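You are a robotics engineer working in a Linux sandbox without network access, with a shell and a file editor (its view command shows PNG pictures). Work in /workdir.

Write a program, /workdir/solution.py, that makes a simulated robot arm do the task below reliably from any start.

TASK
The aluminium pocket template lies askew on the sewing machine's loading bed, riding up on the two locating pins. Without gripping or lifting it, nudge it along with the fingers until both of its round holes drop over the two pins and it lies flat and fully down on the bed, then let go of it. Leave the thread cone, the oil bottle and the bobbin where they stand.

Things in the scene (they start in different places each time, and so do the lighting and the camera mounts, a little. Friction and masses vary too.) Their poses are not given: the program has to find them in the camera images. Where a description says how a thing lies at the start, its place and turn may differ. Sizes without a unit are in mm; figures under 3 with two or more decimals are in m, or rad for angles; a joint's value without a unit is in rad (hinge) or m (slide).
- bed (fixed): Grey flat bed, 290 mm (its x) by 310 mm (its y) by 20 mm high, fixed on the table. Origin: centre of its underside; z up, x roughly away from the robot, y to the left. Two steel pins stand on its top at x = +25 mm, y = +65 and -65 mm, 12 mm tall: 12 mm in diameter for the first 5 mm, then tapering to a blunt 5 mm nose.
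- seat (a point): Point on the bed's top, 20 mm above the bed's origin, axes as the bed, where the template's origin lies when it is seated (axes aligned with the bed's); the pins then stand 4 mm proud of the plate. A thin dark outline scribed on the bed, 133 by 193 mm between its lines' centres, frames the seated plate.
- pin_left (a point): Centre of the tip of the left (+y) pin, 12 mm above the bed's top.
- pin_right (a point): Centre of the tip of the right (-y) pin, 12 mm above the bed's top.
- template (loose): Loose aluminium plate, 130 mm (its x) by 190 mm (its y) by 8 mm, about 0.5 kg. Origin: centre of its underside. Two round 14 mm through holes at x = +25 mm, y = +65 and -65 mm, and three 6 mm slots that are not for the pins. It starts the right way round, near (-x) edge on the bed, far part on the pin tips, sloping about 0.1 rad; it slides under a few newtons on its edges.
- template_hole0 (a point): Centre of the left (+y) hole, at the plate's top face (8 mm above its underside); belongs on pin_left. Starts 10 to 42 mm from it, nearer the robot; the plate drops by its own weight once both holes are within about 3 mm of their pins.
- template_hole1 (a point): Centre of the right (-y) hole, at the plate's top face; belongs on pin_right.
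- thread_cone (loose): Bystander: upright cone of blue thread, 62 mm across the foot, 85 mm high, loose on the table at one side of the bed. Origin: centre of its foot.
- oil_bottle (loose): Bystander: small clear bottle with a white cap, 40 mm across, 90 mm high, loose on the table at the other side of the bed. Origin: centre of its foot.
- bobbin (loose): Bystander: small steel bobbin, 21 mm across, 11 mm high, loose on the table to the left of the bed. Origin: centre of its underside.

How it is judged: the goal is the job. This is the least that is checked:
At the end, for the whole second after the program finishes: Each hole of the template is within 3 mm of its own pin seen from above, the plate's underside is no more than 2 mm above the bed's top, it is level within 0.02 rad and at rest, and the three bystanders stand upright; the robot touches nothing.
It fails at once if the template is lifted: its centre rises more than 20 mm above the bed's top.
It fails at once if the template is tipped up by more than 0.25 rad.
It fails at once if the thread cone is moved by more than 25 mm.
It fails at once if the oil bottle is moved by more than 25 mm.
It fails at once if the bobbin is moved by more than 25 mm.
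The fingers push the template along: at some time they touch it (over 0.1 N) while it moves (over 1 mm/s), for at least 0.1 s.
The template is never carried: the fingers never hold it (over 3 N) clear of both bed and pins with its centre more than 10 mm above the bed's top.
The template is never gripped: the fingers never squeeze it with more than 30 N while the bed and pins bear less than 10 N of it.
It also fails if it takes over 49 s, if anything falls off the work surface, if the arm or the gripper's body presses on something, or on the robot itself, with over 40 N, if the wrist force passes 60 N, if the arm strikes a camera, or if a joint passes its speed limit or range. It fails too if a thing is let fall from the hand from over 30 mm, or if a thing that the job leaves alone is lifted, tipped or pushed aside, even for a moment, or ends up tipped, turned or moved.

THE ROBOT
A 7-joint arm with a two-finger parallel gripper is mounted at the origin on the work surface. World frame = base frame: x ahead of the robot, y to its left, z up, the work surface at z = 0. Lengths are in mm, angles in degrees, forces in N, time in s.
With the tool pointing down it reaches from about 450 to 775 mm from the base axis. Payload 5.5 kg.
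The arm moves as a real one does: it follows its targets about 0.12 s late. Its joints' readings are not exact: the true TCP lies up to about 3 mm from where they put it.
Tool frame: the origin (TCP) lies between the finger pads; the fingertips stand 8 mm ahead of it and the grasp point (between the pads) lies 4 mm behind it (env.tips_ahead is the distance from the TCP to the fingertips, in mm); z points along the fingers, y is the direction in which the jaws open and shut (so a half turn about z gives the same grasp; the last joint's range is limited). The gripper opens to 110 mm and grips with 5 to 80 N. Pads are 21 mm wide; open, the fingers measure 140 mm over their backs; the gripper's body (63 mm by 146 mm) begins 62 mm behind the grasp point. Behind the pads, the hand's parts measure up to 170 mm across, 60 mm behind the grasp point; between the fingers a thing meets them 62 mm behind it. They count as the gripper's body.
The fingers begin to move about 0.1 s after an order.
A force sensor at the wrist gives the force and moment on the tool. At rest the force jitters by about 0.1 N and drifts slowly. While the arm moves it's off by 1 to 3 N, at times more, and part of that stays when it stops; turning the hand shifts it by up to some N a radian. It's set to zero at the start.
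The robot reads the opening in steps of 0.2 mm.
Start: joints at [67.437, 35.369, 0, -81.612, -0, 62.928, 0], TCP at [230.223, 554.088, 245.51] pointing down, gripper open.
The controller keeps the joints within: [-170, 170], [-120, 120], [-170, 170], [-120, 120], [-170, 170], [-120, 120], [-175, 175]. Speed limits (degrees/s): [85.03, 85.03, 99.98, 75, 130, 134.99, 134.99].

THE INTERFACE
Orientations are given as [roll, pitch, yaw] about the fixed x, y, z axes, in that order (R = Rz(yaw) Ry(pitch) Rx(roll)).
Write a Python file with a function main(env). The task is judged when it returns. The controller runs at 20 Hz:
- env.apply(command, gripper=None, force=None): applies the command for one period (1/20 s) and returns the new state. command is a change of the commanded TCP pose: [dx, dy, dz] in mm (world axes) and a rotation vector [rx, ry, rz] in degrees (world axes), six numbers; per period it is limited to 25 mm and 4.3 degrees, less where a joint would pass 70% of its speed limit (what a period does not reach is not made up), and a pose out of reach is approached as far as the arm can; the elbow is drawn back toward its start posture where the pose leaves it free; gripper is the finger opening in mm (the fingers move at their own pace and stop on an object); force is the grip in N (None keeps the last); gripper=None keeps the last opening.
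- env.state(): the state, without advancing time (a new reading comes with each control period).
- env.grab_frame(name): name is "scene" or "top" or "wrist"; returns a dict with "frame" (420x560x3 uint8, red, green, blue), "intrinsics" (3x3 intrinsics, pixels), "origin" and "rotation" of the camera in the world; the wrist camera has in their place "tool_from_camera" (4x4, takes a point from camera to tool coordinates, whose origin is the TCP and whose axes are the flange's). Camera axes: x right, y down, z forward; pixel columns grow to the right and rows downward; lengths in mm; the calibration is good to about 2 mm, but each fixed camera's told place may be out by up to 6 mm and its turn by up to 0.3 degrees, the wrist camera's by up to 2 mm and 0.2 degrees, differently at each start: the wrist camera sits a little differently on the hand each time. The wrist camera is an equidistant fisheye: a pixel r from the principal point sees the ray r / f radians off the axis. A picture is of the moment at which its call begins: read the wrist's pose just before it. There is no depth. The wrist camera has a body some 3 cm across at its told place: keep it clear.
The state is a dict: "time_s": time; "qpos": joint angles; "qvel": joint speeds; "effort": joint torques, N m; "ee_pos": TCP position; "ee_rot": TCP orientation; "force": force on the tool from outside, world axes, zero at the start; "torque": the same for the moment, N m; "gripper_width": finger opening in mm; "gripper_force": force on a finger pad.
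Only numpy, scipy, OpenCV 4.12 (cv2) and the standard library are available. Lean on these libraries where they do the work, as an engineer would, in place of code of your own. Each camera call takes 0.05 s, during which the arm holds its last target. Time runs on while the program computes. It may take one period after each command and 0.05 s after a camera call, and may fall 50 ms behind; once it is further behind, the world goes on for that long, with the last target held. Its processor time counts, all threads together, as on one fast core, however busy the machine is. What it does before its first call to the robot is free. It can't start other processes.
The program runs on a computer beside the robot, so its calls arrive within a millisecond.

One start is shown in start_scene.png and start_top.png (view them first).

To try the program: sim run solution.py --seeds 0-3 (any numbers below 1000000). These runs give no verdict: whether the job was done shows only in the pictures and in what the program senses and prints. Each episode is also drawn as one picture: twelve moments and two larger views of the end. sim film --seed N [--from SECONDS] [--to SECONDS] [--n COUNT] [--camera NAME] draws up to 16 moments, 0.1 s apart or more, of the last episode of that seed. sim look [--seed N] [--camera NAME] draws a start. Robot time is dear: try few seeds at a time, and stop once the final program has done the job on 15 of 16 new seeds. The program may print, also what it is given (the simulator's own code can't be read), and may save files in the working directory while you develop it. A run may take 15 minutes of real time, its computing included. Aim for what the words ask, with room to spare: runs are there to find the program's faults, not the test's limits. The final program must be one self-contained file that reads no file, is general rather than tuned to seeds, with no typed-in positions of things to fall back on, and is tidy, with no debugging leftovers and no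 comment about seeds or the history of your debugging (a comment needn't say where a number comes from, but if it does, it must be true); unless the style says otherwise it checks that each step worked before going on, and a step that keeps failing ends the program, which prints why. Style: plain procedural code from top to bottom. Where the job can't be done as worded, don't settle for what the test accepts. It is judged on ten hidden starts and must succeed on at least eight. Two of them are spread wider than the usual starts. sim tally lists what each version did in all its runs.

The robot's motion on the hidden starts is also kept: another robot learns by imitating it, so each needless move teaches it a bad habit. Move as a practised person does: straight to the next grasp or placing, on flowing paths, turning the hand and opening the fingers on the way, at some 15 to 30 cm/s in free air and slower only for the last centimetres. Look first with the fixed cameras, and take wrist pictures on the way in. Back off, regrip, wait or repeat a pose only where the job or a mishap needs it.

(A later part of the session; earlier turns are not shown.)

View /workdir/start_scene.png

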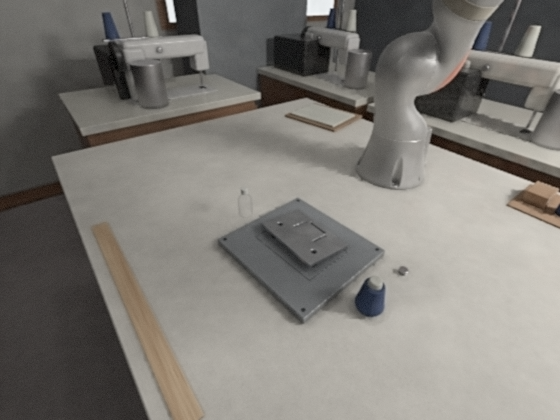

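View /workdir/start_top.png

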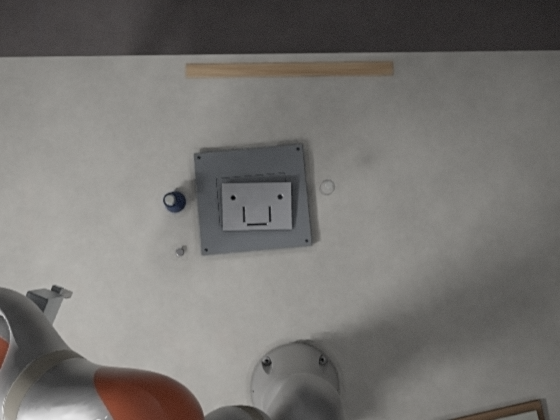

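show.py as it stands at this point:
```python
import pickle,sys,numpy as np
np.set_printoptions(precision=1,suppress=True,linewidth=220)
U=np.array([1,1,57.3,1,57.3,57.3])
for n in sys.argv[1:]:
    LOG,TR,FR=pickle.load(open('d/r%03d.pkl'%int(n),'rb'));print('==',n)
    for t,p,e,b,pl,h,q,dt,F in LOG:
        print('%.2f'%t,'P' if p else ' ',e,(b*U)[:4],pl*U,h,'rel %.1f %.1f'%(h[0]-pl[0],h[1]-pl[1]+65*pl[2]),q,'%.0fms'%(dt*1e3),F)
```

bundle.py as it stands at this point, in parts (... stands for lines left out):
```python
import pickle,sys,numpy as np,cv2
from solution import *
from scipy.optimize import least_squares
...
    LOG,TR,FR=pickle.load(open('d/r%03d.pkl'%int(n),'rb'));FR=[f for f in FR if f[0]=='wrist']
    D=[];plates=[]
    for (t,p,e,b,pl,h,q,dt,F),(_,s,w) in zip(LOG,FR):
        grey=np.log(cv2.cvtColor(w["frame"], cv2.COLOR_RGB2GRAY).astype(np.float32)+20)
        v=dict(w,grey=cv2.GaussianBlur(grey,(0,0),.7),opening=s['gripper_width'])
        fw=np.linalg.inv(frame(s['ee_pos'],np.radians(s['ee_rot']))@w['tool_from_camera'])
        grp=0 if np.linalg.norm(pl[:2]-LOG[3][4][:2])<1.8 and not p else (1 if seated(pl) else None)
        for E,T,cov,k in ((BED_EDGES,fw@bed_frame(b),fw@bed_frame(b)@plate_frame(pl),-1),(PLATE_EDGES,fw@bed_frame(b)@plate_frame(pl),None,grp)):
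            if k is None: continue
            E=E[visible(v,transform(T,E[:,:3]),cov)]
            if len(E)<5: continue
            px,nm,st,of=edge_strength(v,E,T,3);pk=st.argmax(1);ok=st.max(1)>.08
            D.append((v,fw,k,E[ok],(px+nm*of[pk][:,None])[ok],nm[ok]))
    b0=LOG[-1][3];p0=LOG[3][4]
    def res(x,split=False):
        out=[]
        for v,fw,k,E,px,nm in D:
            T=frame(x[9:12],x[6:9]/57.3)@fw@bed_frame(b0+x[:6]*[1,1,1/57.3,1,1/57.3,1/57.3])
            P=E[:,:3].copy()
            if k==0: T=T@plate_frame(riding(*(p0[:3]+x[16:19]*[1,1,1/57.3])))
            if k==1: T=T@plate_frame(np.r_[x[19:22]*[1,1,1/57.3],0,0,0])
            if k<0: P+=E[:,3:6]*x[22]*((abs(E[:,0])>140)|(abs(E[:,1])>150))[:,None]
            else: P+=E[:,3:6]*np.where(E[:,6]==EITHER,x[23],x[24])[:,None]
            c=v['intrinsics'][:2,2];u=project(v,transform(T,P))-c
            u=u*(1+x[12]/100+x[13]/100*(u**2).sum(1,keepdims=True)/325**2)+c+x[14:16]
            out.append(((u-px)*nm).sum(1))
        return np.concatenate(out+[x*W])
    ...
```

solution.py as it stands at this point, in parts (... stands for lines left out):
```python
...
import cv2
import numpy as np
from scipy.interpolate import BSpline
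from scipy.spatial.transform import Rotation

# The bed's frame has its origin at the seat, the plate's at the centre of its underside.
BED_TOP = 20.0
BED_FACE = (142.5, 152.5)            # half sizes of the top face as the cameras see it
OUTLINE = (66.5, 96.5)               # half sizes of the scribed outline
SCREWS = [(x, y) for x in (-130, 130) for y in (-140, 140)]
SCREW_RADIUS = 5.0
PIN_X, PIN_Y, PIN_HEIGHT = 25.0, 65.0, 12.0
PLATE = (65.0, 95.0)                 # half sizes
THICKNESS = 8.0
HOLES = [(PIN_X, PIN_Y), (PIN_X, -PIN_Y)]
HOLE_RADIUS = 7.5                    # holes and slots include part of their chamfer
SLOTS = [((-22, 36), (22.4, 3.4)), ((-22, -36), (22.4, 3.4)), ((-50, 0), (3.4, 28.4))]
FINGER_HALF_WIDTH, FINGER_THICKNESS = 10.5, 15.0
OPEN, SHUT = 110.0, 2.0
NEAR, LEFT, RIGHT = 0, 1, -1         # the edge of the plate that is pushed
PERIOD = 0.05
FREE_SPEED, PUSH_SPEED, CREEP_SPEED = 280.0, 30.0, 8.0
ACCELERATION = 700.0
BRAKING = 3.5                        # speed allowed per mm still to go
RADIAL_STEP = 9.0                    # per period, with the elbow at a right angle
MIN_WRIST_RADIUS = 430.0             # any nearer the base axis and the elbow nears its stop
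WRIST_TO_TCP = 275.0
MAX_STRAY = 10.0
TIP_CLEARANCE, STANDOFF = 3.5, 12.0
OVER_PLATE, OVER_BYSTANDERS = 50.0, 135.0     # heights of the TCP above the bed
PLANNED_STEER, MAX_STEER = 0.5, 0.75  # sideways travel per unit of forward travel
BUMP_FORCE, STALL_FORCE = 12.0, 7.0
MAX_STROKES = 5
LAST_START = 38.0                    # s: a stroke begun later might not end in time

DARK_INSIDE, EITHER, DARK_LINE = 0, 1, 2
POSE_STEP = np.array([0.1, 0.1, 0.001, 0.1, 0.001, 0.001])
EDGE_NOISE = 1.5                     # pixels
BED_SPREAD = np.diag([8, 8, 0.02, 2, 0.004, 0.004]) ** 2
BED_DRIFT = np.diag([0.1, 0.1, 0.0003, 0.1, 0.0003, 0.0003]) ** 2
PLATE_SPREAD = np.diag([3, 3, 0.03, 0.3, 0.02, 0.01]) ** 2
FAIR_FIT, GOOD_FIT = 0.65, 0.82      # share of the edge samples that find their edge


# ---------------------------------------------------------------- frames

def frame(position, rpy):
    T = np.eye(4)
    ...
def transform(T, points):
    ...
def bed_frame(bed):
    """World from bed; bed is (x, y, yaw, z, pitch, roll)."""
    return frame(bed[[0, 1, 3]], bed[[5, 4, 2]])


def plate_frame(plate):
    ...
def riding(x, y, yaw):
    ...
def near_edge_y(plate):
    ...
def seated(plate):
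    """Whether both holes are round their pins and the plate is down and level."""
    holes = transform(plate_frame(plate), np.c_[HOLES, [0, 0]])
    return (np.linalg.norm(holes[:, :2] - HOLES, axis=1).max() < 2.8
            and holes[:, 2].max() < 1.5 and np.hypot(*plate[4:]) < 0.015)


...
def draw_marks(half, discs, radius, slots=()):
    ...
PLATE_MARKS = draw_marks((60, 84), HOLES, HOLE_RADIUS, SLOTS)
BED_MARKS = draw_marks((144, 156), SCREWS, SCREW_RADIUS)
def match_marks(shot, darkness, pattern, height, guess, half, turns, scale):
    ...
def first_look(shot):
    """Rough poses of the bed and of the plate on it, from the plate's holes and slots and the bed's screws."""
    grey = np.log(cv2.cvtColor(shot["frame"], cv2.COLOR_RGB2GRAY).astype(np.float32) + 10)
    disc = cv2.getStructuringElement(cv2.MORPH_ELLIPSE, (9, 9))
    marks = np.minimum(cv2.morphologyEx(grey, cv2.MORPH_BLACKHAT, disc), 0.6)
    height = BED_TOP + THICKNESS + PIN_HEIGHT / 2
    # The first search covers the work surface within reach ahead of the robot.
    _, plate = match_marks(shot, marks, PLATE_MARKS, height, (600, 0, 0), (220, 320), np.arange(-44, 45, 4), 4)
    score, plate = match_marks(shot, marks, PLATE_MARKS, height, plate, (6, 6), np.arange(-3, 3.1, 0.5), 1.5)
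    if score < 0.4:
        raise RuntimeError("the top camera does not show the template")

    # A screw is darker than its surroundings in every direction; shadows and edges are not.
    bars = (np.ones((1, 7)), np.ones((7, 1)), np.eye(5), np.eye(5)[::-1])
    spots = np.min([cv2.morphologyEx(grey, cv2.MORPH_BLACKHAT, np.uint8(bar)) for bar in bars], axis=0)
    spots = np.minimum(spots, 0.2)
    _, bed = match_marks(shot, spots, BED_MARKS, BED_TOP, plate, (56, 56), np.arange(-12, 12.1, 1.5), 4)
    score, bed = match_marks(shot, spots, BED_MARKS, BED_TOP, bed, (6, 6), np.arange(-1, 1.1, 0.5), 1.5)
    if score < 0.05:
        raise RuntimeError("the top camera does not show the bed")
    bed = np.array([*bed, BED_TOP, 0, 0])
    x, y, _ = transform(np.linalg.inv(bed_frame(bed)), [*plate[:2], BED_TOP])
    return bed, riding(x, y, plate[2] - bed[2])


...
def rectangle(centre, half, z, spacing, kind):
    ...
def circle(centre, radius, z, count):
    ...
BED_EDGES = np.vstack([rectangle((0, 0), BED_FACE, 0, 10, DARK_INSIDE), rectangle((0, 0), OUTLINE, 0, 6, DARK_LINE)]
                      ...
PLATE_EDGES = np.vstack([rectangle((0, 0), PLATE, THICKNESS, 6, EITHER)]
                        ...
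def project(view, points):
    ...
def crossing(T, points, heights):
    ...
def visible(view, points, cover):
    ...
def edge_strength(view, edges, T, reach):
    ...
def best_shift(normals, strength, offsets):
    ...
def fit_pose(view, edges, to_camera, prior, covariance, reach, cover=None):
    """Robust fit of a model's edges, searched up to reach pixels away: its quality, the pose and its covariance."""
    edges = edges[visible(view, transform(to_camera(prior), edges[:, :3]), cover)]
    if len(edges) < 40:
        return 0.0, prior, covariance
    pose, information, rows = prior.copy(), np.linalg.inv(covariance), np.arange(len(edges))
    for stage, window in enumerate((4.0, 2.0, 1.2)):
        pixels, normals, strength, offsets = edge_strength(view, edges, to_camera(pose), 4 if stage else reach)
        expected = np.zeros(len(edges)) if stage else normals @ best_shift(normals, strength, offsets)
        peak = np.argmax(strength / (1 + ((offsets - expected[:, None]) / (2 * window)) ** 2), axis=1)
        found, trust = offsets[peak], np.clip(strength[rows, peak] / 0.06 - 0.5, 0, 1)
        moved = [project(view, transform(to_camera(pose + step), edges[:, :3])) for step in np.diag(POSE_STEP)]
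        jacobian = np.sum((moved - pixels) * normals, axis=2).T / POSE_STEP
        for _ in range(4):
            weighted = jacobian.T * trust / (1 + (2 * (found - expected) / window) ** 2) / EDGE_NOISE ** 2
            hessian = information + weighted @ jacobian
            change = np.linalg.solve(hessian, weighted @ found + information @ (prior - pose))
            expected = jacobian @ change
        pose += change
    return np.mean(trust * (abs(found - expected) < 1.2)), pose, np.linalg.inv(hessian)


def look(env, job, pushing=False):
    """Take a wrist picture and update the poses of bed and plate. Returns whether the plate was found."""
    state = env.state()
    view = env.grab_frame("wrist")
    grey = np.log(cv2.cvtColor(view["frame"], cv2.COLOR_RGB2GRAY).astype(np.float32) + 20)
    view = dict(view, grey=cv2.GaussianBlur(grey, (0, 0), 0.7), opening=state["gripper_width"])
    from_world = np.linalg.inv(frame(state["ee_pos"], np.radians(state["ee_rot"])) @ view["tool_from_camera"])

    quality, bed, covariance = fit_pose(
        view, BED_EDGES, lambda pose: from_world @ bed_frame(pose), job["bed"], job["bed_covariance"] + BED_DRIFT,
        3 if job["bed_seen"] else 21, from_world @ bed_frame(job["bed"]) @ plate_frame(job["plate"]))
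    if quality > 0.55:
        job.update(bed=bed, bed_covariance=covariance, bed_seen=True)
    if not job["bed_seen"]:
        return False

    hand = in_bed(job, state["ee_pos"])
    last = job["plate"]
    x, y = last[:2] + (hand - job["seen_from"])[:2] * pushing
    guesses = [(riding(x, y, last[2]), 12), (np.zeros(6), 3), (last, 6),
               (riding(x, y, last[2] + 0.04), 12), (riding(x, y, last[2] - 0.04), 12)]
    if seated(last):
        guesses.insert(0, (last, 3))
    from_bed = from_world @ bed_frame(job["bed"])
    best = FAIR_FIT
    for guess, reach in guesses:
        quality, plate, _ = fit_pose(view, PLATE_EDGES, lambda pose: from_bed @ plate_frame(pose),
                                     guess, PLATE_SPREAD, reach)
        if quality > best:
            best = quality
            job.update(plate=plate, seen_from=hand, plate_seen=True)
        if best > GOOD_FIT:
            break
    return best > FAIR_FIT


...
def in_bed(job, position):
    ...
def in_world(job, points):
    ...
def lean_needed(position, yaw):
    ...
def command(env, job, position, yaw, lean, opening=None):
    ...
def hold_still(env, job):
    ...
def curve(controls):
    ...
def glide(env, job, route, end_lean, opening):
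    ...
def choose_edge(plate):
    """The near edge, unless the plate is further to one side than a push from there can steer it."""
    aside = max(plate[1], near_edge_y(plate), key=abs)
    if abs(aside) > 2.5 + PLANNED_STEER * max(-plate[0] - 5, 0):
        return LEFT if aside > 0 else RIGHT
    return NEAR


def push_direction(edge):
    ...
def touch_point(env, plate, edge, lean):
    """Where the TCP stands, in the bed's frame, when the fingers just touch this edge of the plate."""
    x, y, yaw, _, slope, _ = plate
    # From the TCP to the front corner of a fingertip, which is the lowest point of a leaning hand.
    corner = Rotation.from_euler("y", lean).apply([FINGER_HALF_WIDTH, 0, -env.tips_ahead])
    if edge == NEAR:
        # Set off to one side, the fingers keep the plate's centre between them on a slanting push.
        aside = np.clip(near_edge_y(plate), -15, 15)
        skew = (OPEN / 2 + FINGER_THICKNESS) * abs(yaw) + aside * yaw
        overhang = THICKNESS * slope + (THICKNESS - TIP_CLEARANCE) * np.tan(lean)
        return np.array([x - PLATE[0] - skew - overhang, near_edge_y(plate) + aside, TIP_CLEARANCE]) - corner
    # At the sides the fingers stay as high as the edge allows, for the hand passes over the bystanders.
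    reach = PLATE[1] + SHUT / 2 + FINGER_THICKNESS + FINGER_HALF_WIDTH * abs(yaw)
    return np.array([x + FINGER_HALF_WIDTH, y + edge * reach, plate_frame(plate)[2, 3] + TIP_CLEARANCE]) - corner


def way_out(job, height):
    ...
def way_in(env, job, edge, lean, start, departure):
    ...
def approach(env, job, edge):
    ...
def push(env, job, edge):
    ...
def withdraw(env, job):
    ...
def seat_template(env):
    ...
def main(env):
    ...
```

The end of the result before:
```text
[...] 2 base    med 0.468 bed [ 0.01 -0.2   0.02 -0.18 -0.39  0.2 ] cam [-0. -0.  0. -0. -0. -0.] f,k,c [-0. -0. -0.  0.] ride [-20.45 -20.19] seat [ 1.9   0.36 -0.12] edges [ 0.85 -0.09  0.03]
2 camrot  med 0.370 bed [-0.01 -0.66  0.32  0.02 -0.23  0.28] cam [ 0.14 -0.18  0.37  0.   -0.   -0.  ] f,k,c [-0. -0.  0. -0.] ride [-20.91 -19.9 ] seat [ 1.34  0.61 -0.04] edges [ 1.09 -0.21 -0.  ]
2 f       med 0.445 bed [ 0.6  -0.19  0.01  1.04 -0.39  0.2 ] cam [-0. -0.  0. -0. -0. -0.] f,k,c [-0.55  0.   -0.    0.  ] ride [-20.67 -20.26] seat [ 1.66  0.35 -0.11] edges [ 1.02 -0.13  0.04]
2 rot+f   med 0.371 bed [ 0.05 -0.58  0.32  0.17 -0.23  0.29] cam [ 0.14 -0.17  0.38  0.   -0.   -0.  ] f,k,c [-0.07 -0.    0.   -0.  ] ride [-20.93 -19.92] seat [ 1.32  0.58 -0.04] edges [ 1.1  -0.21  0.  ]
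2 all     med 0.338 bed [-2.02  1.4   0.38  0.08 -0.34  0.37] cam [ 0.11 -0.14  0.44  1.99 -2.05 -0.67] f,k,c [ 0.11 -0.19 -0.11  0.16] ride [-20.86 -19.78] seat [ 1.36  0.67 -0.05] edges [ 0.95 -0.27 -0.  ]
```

```bash
cd /workdir; python3 - <<'E'
s=open('solution.py').read()
def R(a,b):
    global s
    assert s.count(a)==1,a
    s=s.replace(a,b)
R("(142.5, 152.5)","(143.5, 153.5)")
R("POSE_STEP = np.array([0.1, 0.1, 0.001, 0.1, 0.001, 0.001])\n","")
R("[8, 8, 0.02, 2, 0.004, 0.004]","[8, 8, 0.02, 2, 0.004, 0.004, 0.004, 0.004]")
R("[0.1, 0.1, 0.0003, 0.1, 0.0003, 0.0003]","[0.15, 0.15, 0.0003, 0.15, 0.0003, 0.0003, 0.0001, 0.0001]")
R('"""World from bed; bed is (x, y, yaw, z, pitch, roll)."""','"""World from bed; bed is (x, y, yaw, z, pitch, roll, and two errors in the wrist camera\'s told tilt)."""')
R("[*bed, BED_TOP, 0, 0]","[*bed, BED_TOP, 0, 0, 0, 0]")
R("    for stage, window","    steps = 1e-3 * np.sqrt(np.diag(covariance))\n    for stage, window")
R("np.diag(POSE_STEP)","np.diag(steps)");R("/ POSE_STEP","/ steps")
R('''    quality, bed, covariance = fit_pose(
        view, BED_EDGES, lambda pose: from_world @ bed_frame(pose), job["bed"], job["bed_covariance"] + BED_DRIFT,
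        3 if job["bed_seen"] else 21, from_world @ bed_frame(job["bed"]) @ plate_frame(job["plate"]))
    if quality > 0.55:''','''    def camera_from_bed(bed):
        return frame([0, 0, 0], [*bed[6:], 0]) @ from_world @ bed_frame(bed)

    quality, bed, covariance = fit_pose(
        view, BED_EDGES, camera_from_bed, job["bed"], job["bed_covariance"] + BED_DRIFT,
        3 if job["bed_seen"] else 21, camera_from_bed(job["bed"]) @ plate_frame(job["plate"]))
    if quality > 0.55:''')
R('from_bed = from_world @ bed_frame(job["bed"])','from_bed = camera_from_bed(job["bed"])')
R('''max() < 2.8
            and holes[:, 2].max() < 1.5 and np.hypot(*plate[4:]) < 0.015)''','''max() < 4
            and holes[:, 2].max() < 1.5 and np.hypot(*plate[4:]) < 0.018)''')
R('"""Whether both holes are round their pins and the plate is down and level."""','"""Whether the plate is down and level by the pins, which it can only be with both in their holes."""')
R("np.clip(near_edge_y(plate), -15, 15)","np.clip(near_edge_y(plate), -20, 20)")
R("0.5, 0.75  #","1.1, 1.3  #");R("max(-plate[0] - 5, 0)","max(-plate[0] - 3, 0)")
open('solution.py','w').write(s)
E
sed -i 's/(b\*U)\[:4\]/(b[:6]*U)[:4]/' show.py
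(cat solution.py; echo "PLANNED_STEER=3"; cat harness.txt) > dev.py; for s in 32 38 9 42 20; do sim run dev.py --seeds $s; done
(cat solution.py; echo "PLANNED_STEER=.3"; cat harness.txt) > dev.py; for s in 7 46; do sim run dev.py --seeds $s; done;  python3 show.py 3 4 5 6 7 | grep -E "P|==";python3 show.py 8 9
```

```text
seed 32: ran (12.25 s)
  peaks (forces smoothed over 0.04 s; joint_speed as a share of its limit): {'wrist_N': 5.51, 'joint_speed': 0.39}
  printed:
    top [529.5 102.5  -6. ] [-22.4  21.8   2. ]
    push 0 2.8-4.2 [-18.5  21.    1.8] -> [3.5 0.6 0.2 0.1 0.3 0.2]
    push 0 5.7-5.7 [2.2 0.7 0.2] -> [ 2.2  0.7  0.2 -0.5  0.1  0.3]
    push 0 7.2-7.2 [1.9 0.9 0.2] -> [ 1.9  0.9  0.2 -0.6 -0.1  0.2]
    push 0 8.7-8.7 [1.5 0.9 0.1] -> [ 1.5  0.9  0.1 -0.6 -0.3  0.1]
    push 0 10.2-10.2 [1.2 0.9 0.1] -> [ 1.2  0.9  0.1 -0.7 -0.4  0.1]
    the template is seated
    d/r003.pkl end [ 1.34  0.86  0.14 -0.3   0.98 -0.23]
seed 32 drawn, picture: /workdir/pics/film_7_32.png
1 run
seed 38: stopped at 4.57 s: the force at the wrist passed 60 N (4.57 s)
  peaks (forces smoothed over 0.04 s; joint_speed as a share of its limit): {'wrist_N': 71.35, 'joint_speed': 0.5}
  printed:
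    top [ 492.  -144.     4.5] [-19.  -18.6   0. ]
    the hand bumped into something
    d/r004.pkl end [ 1.83  2.76 -0.18 -0.03 -0.83  0.07]
seed 38 drawn, picture: /workdir/pics/film_8_38.png
1 run
seed 9: ran (7.15 s)
  peaks (forces smoothed over 0.04 s; joint_speed as a share of its limit): {'wrist_N': 5.28, 'joint_speed': 0.42}
  printed:
    top [640.  -36.    9.5] [-22.8  18.5   3.5]
    push 0 3.6-5.1 [-18.9  19.    4. ] -> [ 3.1  1.   0.  -0.3  0.8  0.1]
    the template is seated
    d/r005.pkl end [ 3.05  0.96  0.12 -0.09  0.4   0.15]
seed 9 drawn, picture: /workdir/pics/film_9_9.png
1 run
seed 42: ran (6.75 s)
  peaks (forces smoothed over 0.04 s; joint_speed as a share of its limit): {'wrist_N': 5.44, 'joint_speed': 0.36}
  printed:
    top [673.5  49.5   6.5] [-29.7  22.    3. ]
    push 0 3.2-4.7 [-27.9  21.3   2.7] -> [ 2.1  0.7 -0.1 -0.3  0.9  0. ]
    the template is seated
    d/r006.pkl end [ 2.1   0.65 -0.   -0.03  0.25 -0.04]
seed 42 drawn, picture: /workdir/pics/film_10_42.png
1 run
seed 20: ran (6.75 s)
  peaks (forces smoothed over 0.04 s; joint_speed as a share of its limit): {'wrist_N': 5.18, 'joint_speed': 0.48}
  printed:
    top [457.5  33.5   1. ] [-24.3 -17.1   5. ]
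    push 0 3.5-4.7 [-24.2 -18.    4.5] -> [ 0.8  0.7 -0.1 -0.  -0.1  0. ]
    the template is seated
    d/r007.pkl end [ 1.59  0.72  0.05 -0.13  0.23 -0.1 ]
seed 20 drawn, picture: /workdir/pics/film_11_20.png
1 run
seed 7: ran (9.05 s)
  peaks (forces smoothed over 0.04 s; joint_speed as a share of its limit): {'wrist_N': 5.55, 'joint_speed': 0.37}
  printed:
    top [460.  -17.5  -9.5] [-27.2  17.2   3. ]
    push 1 2.9-4.0 [-25.2  17.5   3.7] -> [-30.7   0.9   0.4   0.    6.5   0.1]
    push 0 5.7-7.0 [-31.9  -0.5  -0.7] -> [ 1.6  0.4 -0.   0.2  0.5  0. ]
    the template is seated
    d/r008.pkl end [ 1.57  0.44  0.03  0.19  0.43 -0.09]
seed 7 drawn, picture: /workdir/pics/film_12_7.png
1 run
seed 46: stopped at 4.67 s: the force at the wrist passed 60 N (4.67 s)
  peaks (forces smoothed over 0.04 s; joint_speed as a share of its limit): {'wrist_N': 64.67, 'joint_speed': 0.53}
  printed:
    top [508. -71.   4.] [-18.7 -17.2   3. ]
    the hand bumped into something
    the hand bumped into something
    d/r009.pkl end [ 2.84  1.7  -0.02 -0.01 -0.53 -0.02]
seed 46 drawn, picture: /workdir/pics/film_13_46.png
1 run
== 3
2.80 P 0 [528.9  92.4  -7.   19.8] [-18.4  20.8   1.8   0.4   6.9   0.2] [-102.5   37.8   12.1] rel -84.1 19.1 [0.0, 0.99] 6ms [-0.9  2.2 -0.5]
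2.95 P 0 [529.   92.1  -7.   20.2] [-18.6  20.8   1.8   0.3   6.9   0.1] [-98.6  34.7  11.2] rel -80.0 16.0 [0.7, 1.0] 6ms [-1.7  2.1 -0. ]
3.10 P 0 [529.   92.1  -7.   20.2] [-16.6  17.9   0.7   0.3   6.8   0.3] [-94.2  29.   11.1] rel -77.6 11.9 [0.0, 0.99] 7ms [-2.5  2.8  0. ]
3.25 P 0 [529.   91.8  -7.   20.4] [-13.3  13.4  -0.1   0.2   6.8   0.2] [-89.8  23.4  11. ] rel -76.5 9.9 [0.82, 0.98] 8ms [-3.   3.  -0.2]
3.40 P 0 [529.   91.8  -7.   20.4] [-8.9  7.5 -0.2  0.2  7.1  0.2] [-85.3  17.6  10.9] rel -76.4 9.9 [0.0, 0.98] 5ms [-2.3  2.8 -0. ]
3.55 P 0 [529.   91.8  -7.   20.4] [-5.1  2.8 -0.2  0.2  7.3  0.2] [-81.5  12.8  11. ] rel -76.5 9.8 [0.0, 0.99] 5ms [-2.   1.8 -0. ]
3.70 P 0 [529.   91.8  -7.   20.4] [-2.8  0.9 -0.2  0.2  7.2  0.1] [-79.2  11.   11. ] rel -76.4 9.8 [0.0, 0.99] 7ms [-1.6  1.2  0.9]
3.85 P 0 [529.   91.8  -7.   20.4] [ 3.8  0.6  0.2 -0.2  1.2  0.1] [-77.8  10.6  11. ] rel -81.6 10.2 [0.0, 0.89] 8ms [-1.2  0.9  0.2]
4.00 P 0 [529.   91.8  -7.   20.4] [ 3.8  0.6  0.2 -0.2  1.1  0.1] [-76.8  10.3  11. ] rel -80.6 10.0 [0.0, 0.94] 5ms [-1.1  1.1  0.1]
4.15 P 0 [529.   91.8  -7.   20.4] [3.5 0.6 0.2 0.1 0.3 0.2] [-76.7  10.3  11. ] rel -80.2 9.9 [0.0, 0.49, 0.94] 8ms [-0.9  1.1  0.1]
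== 4
== 5
3.70 P 0 [632.4 -40.9   9.   21.1] [-19.   19.    4.    0.1   6.3  -0.3] [-106.2   28.6   12.9] rel -87.2 14.2 [0.0, 0.97] 6ms [-1.6 -0.8 -0.4]
3.85 P 0 [632.4 -40.8   9.   21. ] [-19.   18.8   4.    0.2   6.4  -0.2] [-102.1   25.1   12.7] rel -83.1 10.8 [0.93, 0.97] 9ms [-2.  -0.9 -0.3]
4.00 P 0 [632.3 -40.7   9.   20.9] [-17.4  16.6   3.6   0.2   6.4  -0.1] [-97.8  19.9  12.7] rel -80.4 7.3 [0.92, 0.96] 9ms [-2.9  0.5 -0.3]
4.15 P 0 [632.3 -40.7   9.   20.9] [-13.9  11.9   2.8   0.1   6.6  -0.1] [-93.3  15.   12.7] rel -79.4 6.4 [0.0, 0.95] 6ms [-3.1  0.6  0. ]
4.30 P 0 [632.3 -40.7   9.   20.9] [-10.4   6.5   2.    0.1   6.9  -0. ] [-88.8  10.1  12.7] rel -78.4 5.9 [0.0, 0.95] 6ms [-3.3 -0.2  0.2]
4.45 P 0 [632.3 -40.7   9.   20.9] [-7.6  2.3  1.   0.   7.1 -0. ] [-84.8   7.   12.7] rel -77.2 5.9 [0.0, 0.9] 7ms [-2.5 -0.6 -0.3]
4.60 P 0 [632.3 -40.7   9.   20.9] [-5.3  0.7  0.4  0.   7.2  0.1] [-81.8   6.2  12.7] rel -76.5 5.9 [0.0, 0.92] 11ms [-2.7 -0.8 -0.1]
4.75 P 0 [632.3 -40.7   9.   20.9] [-3.7  0.1 -0.  -0.   7.1  0.1] [-79.8   6.   12.7] rel -76.1 5.9 [0.0, 0.94] 6ms [-2.6 -1.5  0. ]
4.90 P 0 [632.3 -40.7   9.   20.9] [ 3.1  0.9  0.  -0.3  1.4  0. ] [-78.2   5.9  12.7] rel -81.3 5.1 [0.0, 0.83] 4ms [-1.2 -1.1 -0.1]
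5.05 P 0 [632.3 -40.7   9.   20.9] [ 3.1  1.   0.  -0.3  0.8  0.1] [-77.2   5.9  12.7] rel -80.3 5.0 [0.0, 0.96] 6ms [-1.3 -1.2 -0.2]
== 6
3.30 P 0 [671.5  51.7   6.4  20.7] [-28.   21.4   2.6   0.2   6.   -0.1] [-113.5   36.3   12.8] rel -85.5 17.9 [0.99, 1.0] 14ms [-0.6  0.1  0. ]
3.45 P 0 [671.6  51.7   6.4  20.7] [-28.1  21.4   2.6   0.2   6.   -0.1] [-109.3   33.5   12. ] rel -81.2 15.0 [0.98, 0.98] 15ms [-1.1 -0.7  0.6]
3.60 P 0 [671.6  51.7   6.4  20.7] [-26.   18.7   2.1   0.1   6.1  -0.1] [-104.9   29.7   11.9] rel -78.8 13.4 [0.0, 0.98] 6ms [-2.   0.2  0.2]
3.75 P 0 [671.6  51.7   6.4  20.6] [-22.9  13.8   1.1   0.1   6.3   0. ] [-100.4   25.9   12. ] rel -77.5 13.4 [1.0, 0.98] 10ms [-1.6  0.2  0.1]
3.90 P 0 [671.6  51.7   6.4  20.6] [-19.8   9.    0.    0.1   6.5  -0. ] [-95.8  22.3  12. ] rel -76.0 13.4 [0.0, 0.99] 7ms [-1.7  0.1  0.1]
4.05 P 0 [671.6  51.7   6.4  20.6] [-15.4   5.8   0.    0.1   6.6   0. ] [-91.4  19.2  11.9] rel -76.0 13.4 [0.0, 0.99] 7ms [-2.6 -0.  -0. ]
4.20 P 0 [671.6  51.7   6.4  20.6] [-10.9   3.    0.    0.1   6.9   0. ] [-86.9  16.4  11.9] rel -76.0 13.4 [0.0, 0.98] 6ms [-2.6 -0.2 -0. ]
4.35 P 0 [671.6  51.7   6.4  20.6] [-6.5  0.5 -0.   0.1  7.2  0.1] [-82.6  14.   11.9] rel -76.0 13.4 [0.0, 0.98] 6ms [-0.8 -0.8 -0.2]
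4.50 P 0 [671.6  51.7   6.4  20.6] [-1.   0.2 -0.  -0.1  3.8  0. ] [-79.6  13.5  12. ] rel -78.6 13.3 [0.0, 1.0] 7ms [ 0.  -1.   0.1]
4.65 P 0 [671.6  51.7   6.4  20.6] [ 2.1  0.7 -0.1 -0.3  0.9  0. ] [-78.1  13.5  12. ] rel -80.2 12.7 [0.0, 0.98] 9ms [ 0.2 -1.  -0. ]
== 7
3.60 P 0 [460.6  37.5   0.5  20.6] [-24.1 -18.    4.6   0.1   5.9  -0.3] [-107.3  -43.4   14.8] rel -83.2 -20.2 [0.0, 0.96] 7ms [ 3.9 -2.2 -0.9]
3.75 P 0 [460.6  37.5   0.5  20.6] [-24.1 -17.9   4.6   0.1   5.9  -0.4] [-103.6  -39.8   14.5] rel -79.5 -16.7 [0.0, 0.94] 7ms [ 3.2 -2.2 -0.5]
3.90 P 0 [460.6  37.5   0.5  20.6] [-22.5 -16.1   2.7   0.1   5.8  -0.4] [-99.2 -34.1  14.5] rel -76.7 -14.9 [0.0, 0.88] 6ms [ 2.4 -2.3 -0.9]
4.05 P 0 [460.6  37.5   0.5  20.6] [-19.9 -13.8   0.4   0.2   5.8  -0.3] [-94.8 -28.5  14.5] rel -74.9 -14.2 [0.0, 0.89] 8ms [ 2.2 -2.4 -1. ]
4.20 P 0 [460.6  37.5   0.5  20.6] [-15.8  -9.1  -0.   -0.1   6.3   0. ] [-90.3 -23.5  14.5] rel -74.5 -14.4 [0.0, 0.92] 8ms [ 1.9 -3.  -0.6]
4.35 P 0 [460.6  37.5   0.5  20.6] [-11.3  -4.7  -0.   -0.    6.6   0. ] [-85.8 -19.1  14.5] rel -74.6 -14.4 [0.0, 0.91] 7ms [ 1.8 -1.9 -1. ]
4.50 P 0 [460.6  37.5   0.5  20.6] [-6.9 -1.1  0.  -0.   6.8 -0. ] [-81.4 -15.6  14.5] rel -74.5 -14.4 [0.0, 0.92] 8ms [ 2.6 -1.3 -0.4]
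4.65 P 0 [460.6  37.5   0.5  20.6] [ 0.8  0.7 -0.1 -0.  -0.1  0. ] [-78.3 -14.7  14.4] rel -79.1 -15.5 [0.0, 0.65, 0.99] 8ms [ 3.3 -1.  -1. ]
== 8
1.70   1 [458.  -14.9  -9.8  20.5] [-26.2  17.9   2.8  -0.1   5.8   0.3] [-54.  278.3 158.3] rel -27.8 263.6 [0.96, 0.99] 13ms [0.5 0.4 0.4]
1.95   1 [458.1 -16.1  -9.7  20.8] [-26.   17.6   2.9  -0.1   6.   -0.1] [-40.6 214.9 147. ] rel -14.7 200.6 [0.97, 1.0] 10ms [ 0.7  2.1 -1.1]
2.20   1 [458.3 -16.5  -9.6  20.6] [-25.8  17.7   2.8  -0.1   6.3  -0.2] [-28.1 154.9 121.2] rel -2.3 140.4 [0.92, 1.0] 10ms [-0.9 -5.1  3.8]
2.45   1 [458.6 -16.7  -9.6  20.4] [-26.2  17.5   2.9  -0.    5.7  -0.3] [-26.  141.6  60.1] rel 0.2 127.4 [0.9, 1.0] 10ms [ 0.2 -1.5 -0.1]
2.70   1 [458.7 -16.7  -9.7  20.3] [-25.2  17.5   3.7  -0.    5.6   0.2] [-26.4 140.3  25.1] rel -1.3 127.0 [0.8, 0.87] 8ms [ 0.3 -0.4 -0.5]
2.90 P 1 [458.8 -16.7  -9.7  20.2] [-25.2  17.1   4.   -0.1   5.3   0.1] [-25.7 133.8  18.3] rel -0.5 121.2 [0.81, 0.81, 0.3, 0.73, 0.75, 0.74] 14ms [-0.4 -1.6 -0.6]
3.05 P 1 [458.9 -16.7  -9.7  20.1] [-26.5  17.4   3.1  -0.1   5.5  -0.1] [-25.4 129.9  18.1] rel 1.1 116.1 [0.8, 0.91] 7ms [-0.1 -1.2 -0.3]
3.20 P 1 [459.  -16.6  -9.7  19.9] [-26.5  14.    3.1  -0.    5.6  -0. ] [-25.4 125.5  18.2] rel 1.1 115.0 [0.8, 0.74, 0.27, 0.73, 0.83] 13ms [ 0.2 -0.6  0.1]
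3.35 P 1 [459.  -16.6  -9.7  19.8] [-28.6  10.3   0.7   0.    6.1   0.4] [-25.5 120.9  18.3] rel 3.2 111.4 [0.82, 0.79, 0.26, 0.67, 0.53, 0.72] 20ms [-0.1 -0.6 -0.3]
3.50 P 1 [459.1 -16.5  -9.7  19.7] [-30.3   5.6   0.9  -0.    5.6   0. ] [-25.6 116.7  18.4] rel 4.8 112.3 [0.83, 0.72, 0.35, 0.68, 0.81, 0.72] 14ms [-0.3 -0.7 -0.4]
3.65 P 1 [459.2 -16.4  -9.7  19.6] [-30.8   3.    0.5  -0.    5.9  -0. ] [-25.6 113.9  18.6] rel 5.2 111.5 [0.83, 0.82, 0.35, 0.83] 11ms [-0.4 -0.8 -0.4]
3.80 P 1 [459.2 -16.4  -9.7  19.5] [-30.7   1.9   0.6  -0.    6.2   0. ] [-25.7 112.4  18.7] rel 5.0 111.2 [0.85, 0.81, 0.41, 0.84] 19ms [-0.2 -0.9 -0.7]
3.95 P 1 [459.3 -16.3  -9.7  19.4] [-30.7   0.9   0.4   0.    6.5   0.1] [-25.7 111.2  18.8] rel 5.0 110.7 [0.85, 0.81, 0.41, 0.81, 0.73, 0.72] 22ms [-0.5 -1.  -0.4]
4.10   0 [459.3 -16.2  -9.7  19.2] [-30.3   0.5   0.5   0.1   6.8   0. ] [-25.8 110.5  19. ] rel 4.5 110.5 [0.84, 0.71, 0.42, 0.71, 0.72, 0.52] 24ms [-0.7 -2.5 -1.3]
4.35   0 [459.3 -16.2  -9.7  19.1] [-32.7  -0.3  -0.6  -0.    5.8   0.1] [-27.1 115.   34.7] rel 5.6 114.6 [0.93, 0.99] 10ms [1.3 1.6 0.8]
4.60   0 [459.3 -16.2  -9.7  19.3] [-32.5  -0.3  -0.5  -0.    5.7  -0.1] [-47.1  90.5  48.1] rel -14.6 90.3 [0.91, 0.97] 11ms [-0.5 -1.2  0.1]
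4.85   0 [459.2 -16.3  -9.7  19.6] [-32.1  -0.3  -0.6  -0.1   6.   -0. ] [-71.7  60.   49.6] rel -39.6 59.6 [0.96, 0.97] 12ms [-0.3 -1.4 -0.6]
5.10   0 [459.2 -16.4  -9.7  19.6] [-31.9  -0.3  -0.6   0.1   6.   -0.1] [-96.7  28.9  48.7] rel -64.8 28.5 [1.0, 0.95] 8ms [ 0.2 -0.6  0.6]
5.35   0 [459.3 -16.4  -9.7  19.6] [-31.8  -0.4  -0.7   0.1   6.   -0. ] [-117.4    3.1   38.1] rel -85.6 2.7 [1.0, 0.96] 10ms [-1.4 -4.2  0.5]
5.60   0 [459.4 -16.4  -9.7  19.6] [-31.9  -0.5  -0.7   0.2   5.9   0. ] [-116.2    0.7   17.1] rel -84.3 0.3 [1.0, 0.89] 7ms [-0.5 -1.6 -1.9]
5.75 P 0 [459.4 -16.4  -9.7  19.6] [-31.9  -0.5  -0.7   0.2   6.    0. ] [-111.5    0.6   14.7] rel -79.6 0.3 [1.0, 0.87] 9ms [-0.5 -1.7 -0.2]
5.90 P 0 [459.4 -16.4  -9.7  19.6] [-31.9  -0.5  -0.7   0.2   5.9   0.1] [-108.2    0.7   14.5] rel -76.3 0.3 [0.0, 0.9] 7ms [-0.8 -1.7 -0.3]
6.05 P 0 [459.4 -16.4  -9.7  19.6] [-29.1   0.4   0.1   0.2   6.1   0. ] [-103.9    0.6   14.5] rel -74.8 0.3 [0.0, 0.89] 7ms [-1.8 -1.3 -1. ]
6.20 P 0 [459.4 -16.4  -9.7  19.6] [-24.6   0.3   0.1   0.2   6.2   0. ] [-99.4   0.6  14.5] rel -74.8 0.3 [0.0, 0.89] 9ms [-1.8 -1.2 -0.6]
6.35 P 0 [459.4 -16.4  -9.7  19.6] [-20.1   0.3   0.1   0.2   6.5   0. ] [-94.9   0.5  14.5] rel -74.8 0.4 [0.0, 0.89] 8ms [-1.7 -1.7 -0.4]
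6.50 P 0 [459.4 -16.4  -9.7  19.6] [-15.6   0.2   0.1   0.2   6.8   0. ] [-90.4   0.4  14.5] rel -74.8 0.3 [0.0, 0.87] 5ms [-1.9 -1.7 -0.3]
6.65 P 0 [459.4 -16.4  -9.7  19.6] [-11.1   0.2   0.1   0.2   7.   -0. ] [-85.9   0.4  14.5] rel -74.8 0.3 [0.0, 0.89] 7ms [-1.3 -1.3 -0.2]
6.80 P 0 [459.4 -16.4  -9.7  19.6] [-6.7  0.1  0.1  0.3  7.2  0.1] [-81.6   0.3  14.5] rel -74.9 0.3 [0.0, 0.89] 7ms [-1.4 -1.9 -0.7]
6.95 P 0 [459.4 -16.4  -9.7  19.6] [ 1.6  0.4 -0.   0.2  0.5  0. ] [-78.5   0.3  14.5] rel -80.1 -0.1 [0.0, 0.62, 0.96] 9ms [-0.5 -1.8 -0.5]
7.05   0 [459.4 -16.4  -9.7  19.6] [ 1.4  0.4 -0.   0.3  0.2  0. ] [-77.3   0.3  14.6] rel -78.7 -0.1 [0.0, 0.94] 4ms [ 0.8 -1.9 -1.5]
7.30   0 [459.4 -16.4  -9.7  19.6] [ 1.4  0.3 -0.   0.2  0.3  0.1] [-82.1   0.3  32.2] rel -83.5 -0.0 [0.0, 0.99] 7ms [ 0.1 -1.8 -1.8]
7.55   0 [459.4 -16.4  -9.7  19.5] [ 1.5  0.4  0.   0.2  0.4 -0. ] [-83.6   0.4  63. ] rel -85.2 0.0 [0.95, 1.0] 10ms [-0.3 -2.2 -0.1]
7.70   0 [459.4 -16.5  -9.7  19.5] [ 1.6  0.4  0.   0.2  0.4 -0.1] [-83.9   0.4  72.1] rel -85.4 0.0 [0.93, 1.0] 10ms [ 0.  -1.5  0.4]
== 9
2.70   -1 [508. -71.   4.  20.] [-18.7 -17.2   3.    0.    6.3   0. ] [171.8 190.3 165. ] rel 190.6 210.9 [0.0] 5ms [ 1.4 -1.  -0.5]
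2.95   -1 [510.8 -67.2   4.   19.7] [-18.7 -17.2   3.    0.    6.3   0. ] [141.1 138.1 160.9] rel 159.8 158.8 [0.65, 0.0, 0.0, 0.0, 0.0, 0.0] 7ms [1.  1.2 0.8]
3.20   -1 [511.1 -67.4   4.   20.1] [ 2.8  1.7 -0.  -0.  -0.5 -0. ] [110.2  87.8 155.5] rel 107.4 86.1 [0.72, 0.0, 0.75, 0.0, 0.0, 0.0] 10ms [1.3 2.5 0.7]
3.45   -1 [511.2 -68.3   4.   20.5] [ 2.8  1.7 -0.  -0.  -0.5 -0. ] [ 78.6  29.8 149.7] rel 75.7 28.1 [0.57, 0.52, 0.51, 0.53, 0.52, 0.46, 0.47] 20ms [1.5 3.  0.8]
3.70   -1 [511.2 -69.7   4.   20.9] [ 2.8  1.7 -0.  -0.  -0.5 -0. ] [ 48.7 -26.2 143.7] rel 45.9 -28.0 [0.93, 0.45, 0.37, 0.47, 0.43, 0.36, 0.39] 20ms [1.7 2.1 0.9]
3.95   -1 [511.1 -70.5   4.   21. ] [ 2.8  1.7 -0.  -0.  -0.5 -0. ] [ 22.4 -81.2 131.7] rel 19.6 -82.9 [0.7, 0.34, 0.26, 0.36, 0.33, 0.25, 0.26] 22ms [1.9 2.3 3.8]
4.20   -1 [510.9 -70.6   4.   21. ] [ 2.8  1.7 -0.  -0.  -0.5 -0. ] [   4.5 -119.3   84. ] rel 1.7 -121.1 [0.83, 0.25, 0.22, 0.24, 0.26, 0.26, 0.21] 36ms [ 0.1 -2.   1.8]
4.45   -1 [510.9 -70.6   4.   21. ] [ 2.8  1.7 -0.  -0.  -0.5 -0. ] [   2.8 -121.3   31.2] rel -0.0 -123.0 [0.0, 0.24, 0.31, 0.34, 0.32, 0.26, 0.24] 15ms [ 0.8  0.4 -0.3]
```

```bash
cd /workdir; python3 show.py 3 | cut -c1-170 | grep -v " P "|head -30; python3 show.py 5 4| cut -c1-170| grep -v " P "; sed -i 's/b0=LOG\[-1\]\[3\];/b0=LOG[-1][3][:6];/; s/T=frame(x\[9:12\]/T=frame(x[9:12]/; s/(BED_EDGES,fw@bed_frame(b),/(BED_EDGES,fw@bed_frame(b),/' bundle.py; sed -i 's/^        grp=0/        fw0=fw;fw=frame([0,0,0],[*b[6:],0])@fw\n        grp=0/; s/D.append((v,fw,/D.append((v,fw0,/' bundle.py; python3 bundle.py 3 5 6
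```

```text
== 3
1.30   0 [529.5 102.5  -6.   20. ] [-22.4  21.8   2.    0.    6.1   0. ] [-150.2  238.7  173.6] rel -127.8 219.2 [0.52] 14ms [-0.7  2.6  1.6]
1.55   0 [528.5  93.2  -7.1  20.5] [-21.   19.8   1.3   0.    5.5  -0.5] [-135.7  184.   160.4] rel -114.7 165.6 [0.65, 0.94] 14ms [-1.3  0.9  1. ]
1.80   0 [528.8  90.6  -7.   21.2] [-20.1  21.6   1.5  -0.    5.3  -0.4] [-123.6  123.4  149.4] rel -103.4 103.6 [0.77, 0.95] 12ms [-1.3  4.2  0.8]
2.05   0 [528.8  90.6  -7.   21.2] [-18.7  21.    1.9   0.    7.7  -0.5] [-112.9   58.5  127.6] rel -94.2 39.6 [0.44, 0.77, 0.22, 0.78, 0.78, 0.76] 20ms [-1.  -1.5  5.2]
2.30   0 [528.8  90.6  -7.   21.2] [-18.4  21.9   1.9  -0.2   5.6   0. ] [-109.9   38.6   65.8] rel -91.5 18.9 [0.25, 0.91] 8ms [-1.6  0.9  0.1]
2.55   0 [528.9  92.4  -7.   19.8] [-18.5  21.    1.8   0.1   6.6   0.1] [-109.4   37.5   25. ] rel -91.0 18.5 [0.6, 0.96] 7ms [-2.   1.9 -1.1]
4.25   0 [529.   91.8  -7.   20.4] [3.7 0.6 0.3 0.2 0.3 0.3] [-76.8  10.2  11.1] rel -80.5 9.9 [0.0, 0.98] 7ms [-0.3  1.1 -1. ]
4.50   0 [529.   91.8  -7.   20.4] [ 3.2  0.7  0.3  0.1  2.7 -0. ] [-81.8  10.2  28.8] rel -85.1 10.0 [0.0, 0.85] 6ms [-1.5  1.2 -1.8]
4.75   0 [529.   91.8  -7.   20.4] [ 3.8  0.8  0.3 -0.1  2.1 -0. ] [-83.4  10.3  61.4] rel -87.2 9.8 [0.49, 0.93] 7ms [-0.7  1.5  0.6]
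4.90   0 [529.   91.8  -7.   20.4] [ 3.9  0.8  0.3 -0.2  1.7  0. ] [-83.6  10.3  71.2] rel -87.6 9.8 [0.38, 0.96] 7ms [-1.2  0.8  0.8]
5.00   0 [531.6  90.8  -6.9  20.5] [ 2.2  0.8  0.2 -0.3  1.4 -0.1] [-86.1  11.   74.5] rel -88.3 10.5 [0.74, 0.98] 10ms [0.4 0.6 0.7]
5.25   0 [531.6  90.7  -6.9  20.5] [ 2.5  0.5  0.2 -0.4  0.6  0.2] [-91.8  10.4  60.7] rel -94.2 10.0 [0.63, 0.95] 7ms [-3.8  5.2  2.1]
5.50   0 [531.6  90.7  -6.9  20.5] [ 2.2  0.7  0.2 -0.5  0.1  0.3] [-85.4   0.9  26.5] rel -87.6 0.4 [0.0, 0.99] 6ms [-2.1  1.7 -0.5]
5.75   0 [531.6  90.7  -6.9  20.5] [ 2.1  0.9  0.2 -0.3  0.5  0.2] [-79.3   0.9  12.2] rel -81.4 0.3 [0.0, 0.98] 6ms [ 0.4  0.6 -1.3]
6.00   0 [531.6  90.7  -6.9  20.5] [1.4 0.8 0.3 0.1 2.1 0.1] [-82.3   0.9  29.3] rel -83.6 0.5 [0.0, 0.89] 5ms [-0.7  1.5 -2.8]
6.25   0 [531.6  90.7  -6.9  20.5] [ 2.   0.9  0.3 -0.1  2.1 -0.1] [-83.8   1.   61.6] rel -85.9 0.4 [0.54, 0.95] 10ms [-1.   0.6  0.1]
6.40   0 [531.7  90.6  -6.9  20.6] [ 2.3  0.8  0.2 -0.2  1.6 -0.1] [-84.1   1.1  71.2] rel -86.3 0.5 [0.65, 0.98] 8ms [-0.9  1.   0.5]
6.50   0 [531.8  90.6  -6.9  20.8] [ 2.1  0.8  0.2 -0.3  1.2 -0.2] [-84.2   1.1  74. ] rel -86.3 0.6 [0.69, 1.0] 8ms [0.4 1.  0.7]
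6.75   0 [531.9  90.5  -6.9  20.7] [ 2.3  0.9  0.2 -0.5  0.4 -0. ] [-90.    1.3  60.1] rel -92.4 0.7 [0.65, 0.95] 8ms [-2.9  1.7  2.7]
7.00   0 [531.9  90.5  -6.9  20.7] [ 1.9  0.9  0.2 -0.6 -0.1  0.2] [-85.5   1.3  24.4] rel -87.4 0.6 [0.0, 0.98] 4ms [-1.7  1.1 -0.7]
7.25   0 [531.9  90.5  -6.9  20.7] [ 1.7  0.9  0.2 -0.4  0.4  0.1] [-78.9   1.3  12. ] rel -80.7 0.7 [0.0, 0.96] 5ms [ 0.6  0.5 -1.5]
7.50   0 [531.9  90.5  -6.9  20.7] [1.1 0.9 0.3 0.  1.9 0.1] [-82.5   1.3  29.3] rel -83.6 0.8 [0.0, 0.89] 5ms [-1.5  0.8 -2.7]
7.75   0 [532.   90.4  -6.8  20.9] [ 1.8  0.9  0.2 -0.1  1.7 -0.1] [-84.1   1.5  61.5] rel -85.9 0.8 [0.59, 0.97] 10ms [-0.4  0.9  0.4]
7.90   0 [532.1  90.5  -6.8  21. ] [ 1.9  0.9  0.2 -0.2  1.3 -0.1] [-84.4   1.5  71. ] rel -86.3 0.8 [0.66, 0.99] 9ms [-0.9  1.1  0.5]
8.00   0 [532.3  90.4  -6.8  21.1] [ 1.6  0.8  0.2 -0.3  1.  -0.2] [-84.7   1.5  74. ] rel -86.3 0.9 [0.77, 0.99] 9ms [0.7 0.8 0.7]
8.25   0 [532.4  90.3  -6.8  21.1] [ 1.8  0.9  0.2 -0.5 -0.5 -0. ] [-90.4   1.6  60.1] rel -92.2 0.9 [0.69, 0.99] 9ms [-3.4  1.6  2.4]
8.50   0 [532.4  90.3  -6.8  21.1] [ 1.5  0.9  0.1 -0.6 -0.3  0.1] [-86.    1.4  24.3] rel -87.4 0.6 [0.0, 0.99] 6ms [-2.1  1.9 -0.4]
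8.75   0 [532.4  90.3  -6.8  21.1] [ 1.3  1.   0.2 -0.5  0.2  0.1] [-79.3   1.5  12. ] rel -80.6 0.7 [0.0, 0.96] 6ms [ 0.6  0.8 -1.1]
9.00   0 [532.4  90.3  -6.8  21.1] [ 0.7  1.   0.3 -0.1  1.8  0. ] [-82.8   1.5  29.3] rel -83.5 0.8 [0.0, 0.88] 6ms [-0.8  0.9 -1.9]
== 5
2.10   0 [632.7 -40.5   8.9  20.3] [-21.   19.7   3.8  -0.    6.1  -0.1] [-32.4 273.3 163.5] rel -11.4 258.0 [0.85, 0.93] 8ms [ 0.4  1.  -1. ]
2.35   0 [632.6 -41.    8.9  20.9] [-20.6  19.    4.   -0.    6.5  -0.2] [-54.4 210.2 155.6] rel -33.8 195.7 [0.83, 0.96] 13ms [-0.4  0.6  0.3]
2.60   0 [632.4 -41.6   9.   21.8] [-20.4  18.5   3.8  -0.1   6.3  -0.2] [-76.4 143.  147.7] rel -56.0 128.9 [0.82, 0.99] 11ms [-0.9  1.5 -0.1]
2.85   0 [632.5 -41.8   9.   22. ] [-20.   18.2   3.9  -0.1   5.6  -0.2] [-97.8  76.8 138.2] rel -77.9 63.0 [0.67, 1.0] 11ms [-1.5  0.3  3.8]
3.10   0 [632.5 -41.8   9.   22. ] [-19.1  19.1   4.   -0.2   5.1  -0.3] [-112.2   31.1   94.9] rel -93.1 16.7 [0.55, 1.0] 9ms [-2.6 -3.8  3.4]
3.35   0 [632.5 -41.8   9.   22. ] [-18.9  19.5   4.1  -0.2   5.4  -0.4] [-113.4   28.8   37.3] rel -94.5 14.0 [0.49, 0.99] 14ms [-1.5 -1.7  0.4]
3.60   0 [632.4 -40.9   9.   21.1] [-18.9  19.    4.    0.1   6.2  -0.3] [-110.1   28.6   14.9] rel -91.1 14.2 [0.86, 0.99] 8ms [-1.9 -1.1 -0.9]
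5.15   0 [632.3 -40.7   9.   20.9] [ 3.   1.   0.  -0.3  0.4  0.1] [-77.2   5.9  12.8] rel -80.1 5.0 [0.0, 1.0] 7ms [-0.6 -1.1 -1.1]
5.40   0 [632.3 -40.7   9.   20.9] [ 2.8  0.9  0.1 -0.1  0.9  0.1] [-82.3   6.   30.4] rel -85.0 5.1 [0.0, 1.0] 7ms [-0.8 -1.6 -2.2]
5.65   0 [632.3 -40.7   9.   20.9] [ 3.   0.9  0.1 -0.1  0.6  0.1] [-83.8   6.   62.3] rel -86.8 5.1 [0.55, 1.0] 10ms [-1.6 -1.4  0.2]
5.80   0 [632.3 -40.7   9.   20.9] [ 3.1  1.   0.1 -0.1  0.4  0.1] [-84.    5.9  71.7] rel -87.0 5.1 [0.51, 1.0] 7ms [-1.2 -1.3  0.3]
== 4
2.70   0 [ 485.3 -148.8    4.3   20.1] [-19.  -18.6   0.    0.    6.3   0. ] [113.2 229.5 162.5] rel 132.2 248.1 [0.7, 0.0, 0.0, 0.0, 0.0, 0.0] 13ms [ 0.2 -0.2  0.7]
2.95   0 [ 485.8 -148.5    4.2   21. ] [ 1.8  2.8 -0.2 -0.  -0.8  0.1] [ 78.  184.6 157.3] rel 76.1 181.7 [0.82, 0.0, 0.73, 0.0, 0.0, 0.0] 7ms [1.  0.9 0.6]
3.20   0 [ 485.9 -148.9    4.2   21.9] [ 1.8  2.8 -0.2 -0.  -0.8  0.1] [ 38.8 144.6 152.5] rel 37.0 141.6 [0.56, 0.52, 0.44, 0.49, 0.52, 0.43, 0.47] 22ms [0.6 1.  0.8]
3.45   0 [ 485.6 -149.7    4.2   22. ] [ 1.8  2.8 -0.2 -0.  -0.8  0.1] [  0.2 105.5 148.5] rel -1.6 102.5 [0.66, 0.39, 0.34, 0.36, 0.38, 0.34, 0.32] 28ms [ 1.1  1.7 -0.2]
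3.70   0 [ 485.6 -149.7    4.2   22. ] [ 1.8  2.8 -0.2 -0.  -0.8  0.1] [-37.7  56.5 142.5] rel -39.6 53.5 [0.51, 0.37, 0.34, 0.37, 0.37, 0.28, 0.32] 24ms [1.6 2.5 1.8]
3.95   0 [ 485.6 -149.7    4.2   22. ] [ 1.8  2.8 -0.2 -0.  -0.8  0.1] [-73.8   8.7 120.7] rel -75.6 5.7 [0.23, 0.35, 0.2, 0.35, 0.36, 0.21, 0.22] 25ms [-0.6 -1.6  3.7]
4.20   0 [ 485.6 -149.7    4.2   22. ] [ 1.8  2.8 -0.2 -0.  -0.8  0.1] [-85.8  -1.9  60.9] rel -87.6 -4.8 [0.25, 0.15, 0.12, 0.22, 0.21, 0.12, 0.11] 26ms [-1.4 -0.2 -0.3]
4.45   0 [ 485.6 -149.7    4.2   22. ] [ 1.8  2.8 -0.2 -0.  -0.8  0.1] [-85.6   5.1  21.3] rel -87.4 2.1 [0.0, 0.1, 0.13, 0.1, 0.15, 0.13, 0.13] 21ms [-0.2  0.8 -0.7]
3 base    med 0.698 bed [-2.04  0.4  -0.16 -1.19 -0.06  0.49] cam [-0. -0.  0. -0. -0. -0.] f,k,c [-0. -0. -0.  0.] ride [-20.24  22.24] seat [2.35 1.61 0.21] edges [ 1.24  0.14 -0.02]
3 camrot  med 0.600 bed [-1.5  -0.26  0.42 -1.08  0.08  0.21] cam [ 0.02 -0.45  0.58 -0.    0.    0.  ] f,k,c [ 0. -0.  0.  0.] ride [-20.58  22.41] seat [1.52 1.57 0.32] edges [ 1.04  0.05 -0.02]
3 f       med 0.697 bed [-1.89  0.33 -0.16 -0.72 -0.04  0.49] cam [-0. -0.  0. -0. -0. -0.] f,k,c [-0.27 -0.   -0.    0.  ] ride [-20.23  22.29] seat [2.35 1.67 0.21] edges [ 1.4   0.15 -0.02]
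3 rot+f   med 0.595 bed [-1.71 -0.29  0.46 -1.57  0.06  0.19] cam [ 0.02 -0.49  0.6  -0.    0.    0.  ] f,k,c [ 0.27 -0.    0.    0.  ] ride [-20.5   22.39] seat [1.57 1.53 0.32] edges [ 0.86  0.03 -0.02]
3 all     med 0.595 bed [-1.44 -0.32  0.4  -1.84 -0.3   0.32] cam [ 0.3  -0.35  0.59 -0.09 -0.14  0.13] f,k,c [ 1.05 -1.22 -0.37  2.16] ride [-20.81  22.44] seat [1.34 1.61 0.31] edges [ 1.22 -0.01  0.01]
5 base    med 0.567 bed [ 0.42  0.47  0.2   0.36 -0.66 -0.23] cam [-0. -0.  0. -0. -0. -0.] f,k,c [-0. -0. -0.  0.] ride [-19.29  18.37] seat [ 2.94  0.75 -0.05] edges [ 0.84 -0.09  0.15]
5 camrot  med 0.471 bed [ 1.59  1.06  0.59  0.36 -0.6  -0.13] cam [ 0.05 -0.05  0.49 -0.   -0.   -0.  ] f,k,c [-0. -0.  0.  0.] ride [-20.27  18.56] seat [1.49 0.7  0.04] edges [ 0.78 -0.05  0.17]
5 f       med 0.560 bed [ 0.99  0.48  0.21  1.24 -0.64 -0.21] cam [-0. -0.  0. -0. -0. -0.] f,k,c [-0.46 -0.    0.    0.  ] ride [-19.53  18.43] seat [ 2.67  0.83 -0.07] edges [ 1.12 -0.08  0.16]
5 rot+f   med 0.473 bed [ 1.92  1.47  0.6   1.27 -0.55 -0.1 ] cam [ 0.05  0.04  0.5  -0.   -0.   -0.  ] f,k,c [-0.49 -0.    0.    0.  ] ride [-20.36  18.53] seat [1.39 0.64 0.04] edges [ 1.11 -0.02  0.17]
5 all     med 0.461 bed [ 0.98  0.89  0.56  0.96 -0.68 -0.11] cam [ 0.18 -0.06  0.45 -0.33 -0.87 -0.36] f,k,c [-0.12 -0.52  0.56  0.77] ride [-20.39  18.55] seat [1.4  0.69 0.03] edges [ 1.36 -0.04  0.16]
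6 base    med 0.462 bed [-0.12  0.3   0.07 -0.04 -0.3  -0.16] cam [-0. -0.  0. -0. -0. -0.] f,k,c [-0. -0. -0.  0.] ride [-27.94  21.62] seat [ 2.31  0.86 -0.07] edges [1.07 0.15 0.12]
6 camrot  med 0.401 bed [ 0.14  0.15  0.34  0.18 -0.1  -0.19] cam [ 0.17 -0.22  0.28 -0.    0.    0.  ] f,k,c [-0. -0.  0. -0.] ride [-28.45  21.46] seat [ 1.54  0.64 -0.02] edges [0.46 0.02 0.09]
6 f       med 0.444 bed [ 0.76  0.23  0.06  1.38 -0.26 -0.17] cam [-0. -0.  0. -0. -0. -0.] f,k,c [-0.71 -0.   -0.    0.  ] ride [-28.3  21.7] seat [ 1.89  1.02 -0.05] edges [1.44 0.16 0.11]
6 rot+f   med 0.397 bed [ 0.41  0.42  0.34  0.95 -0.1  -0.17] cam [ 0.18 -0.12  0.3  -0.    0.    0.  ] f,k,c [-0.44 -0.    0.   -0.  ] ride [-28.5   21.57] seat [ 1.48  0.74 -0.01] edges [0.94 0.08 0.1 ]
6 all     med 0.388 bed [-0.3  -0.93  0.28  0.62 -0.31 -0.18] cam [ 0.06 -0.07  0.24 -1.08 -0.57 -0.23] f,k,c [ 0.08 -0.71 -0.19 -0.67] ride [-28.46  21.73] seat [ 1.59  0.91 -0.02] edges [1.42 0.05 0.1 ]
```

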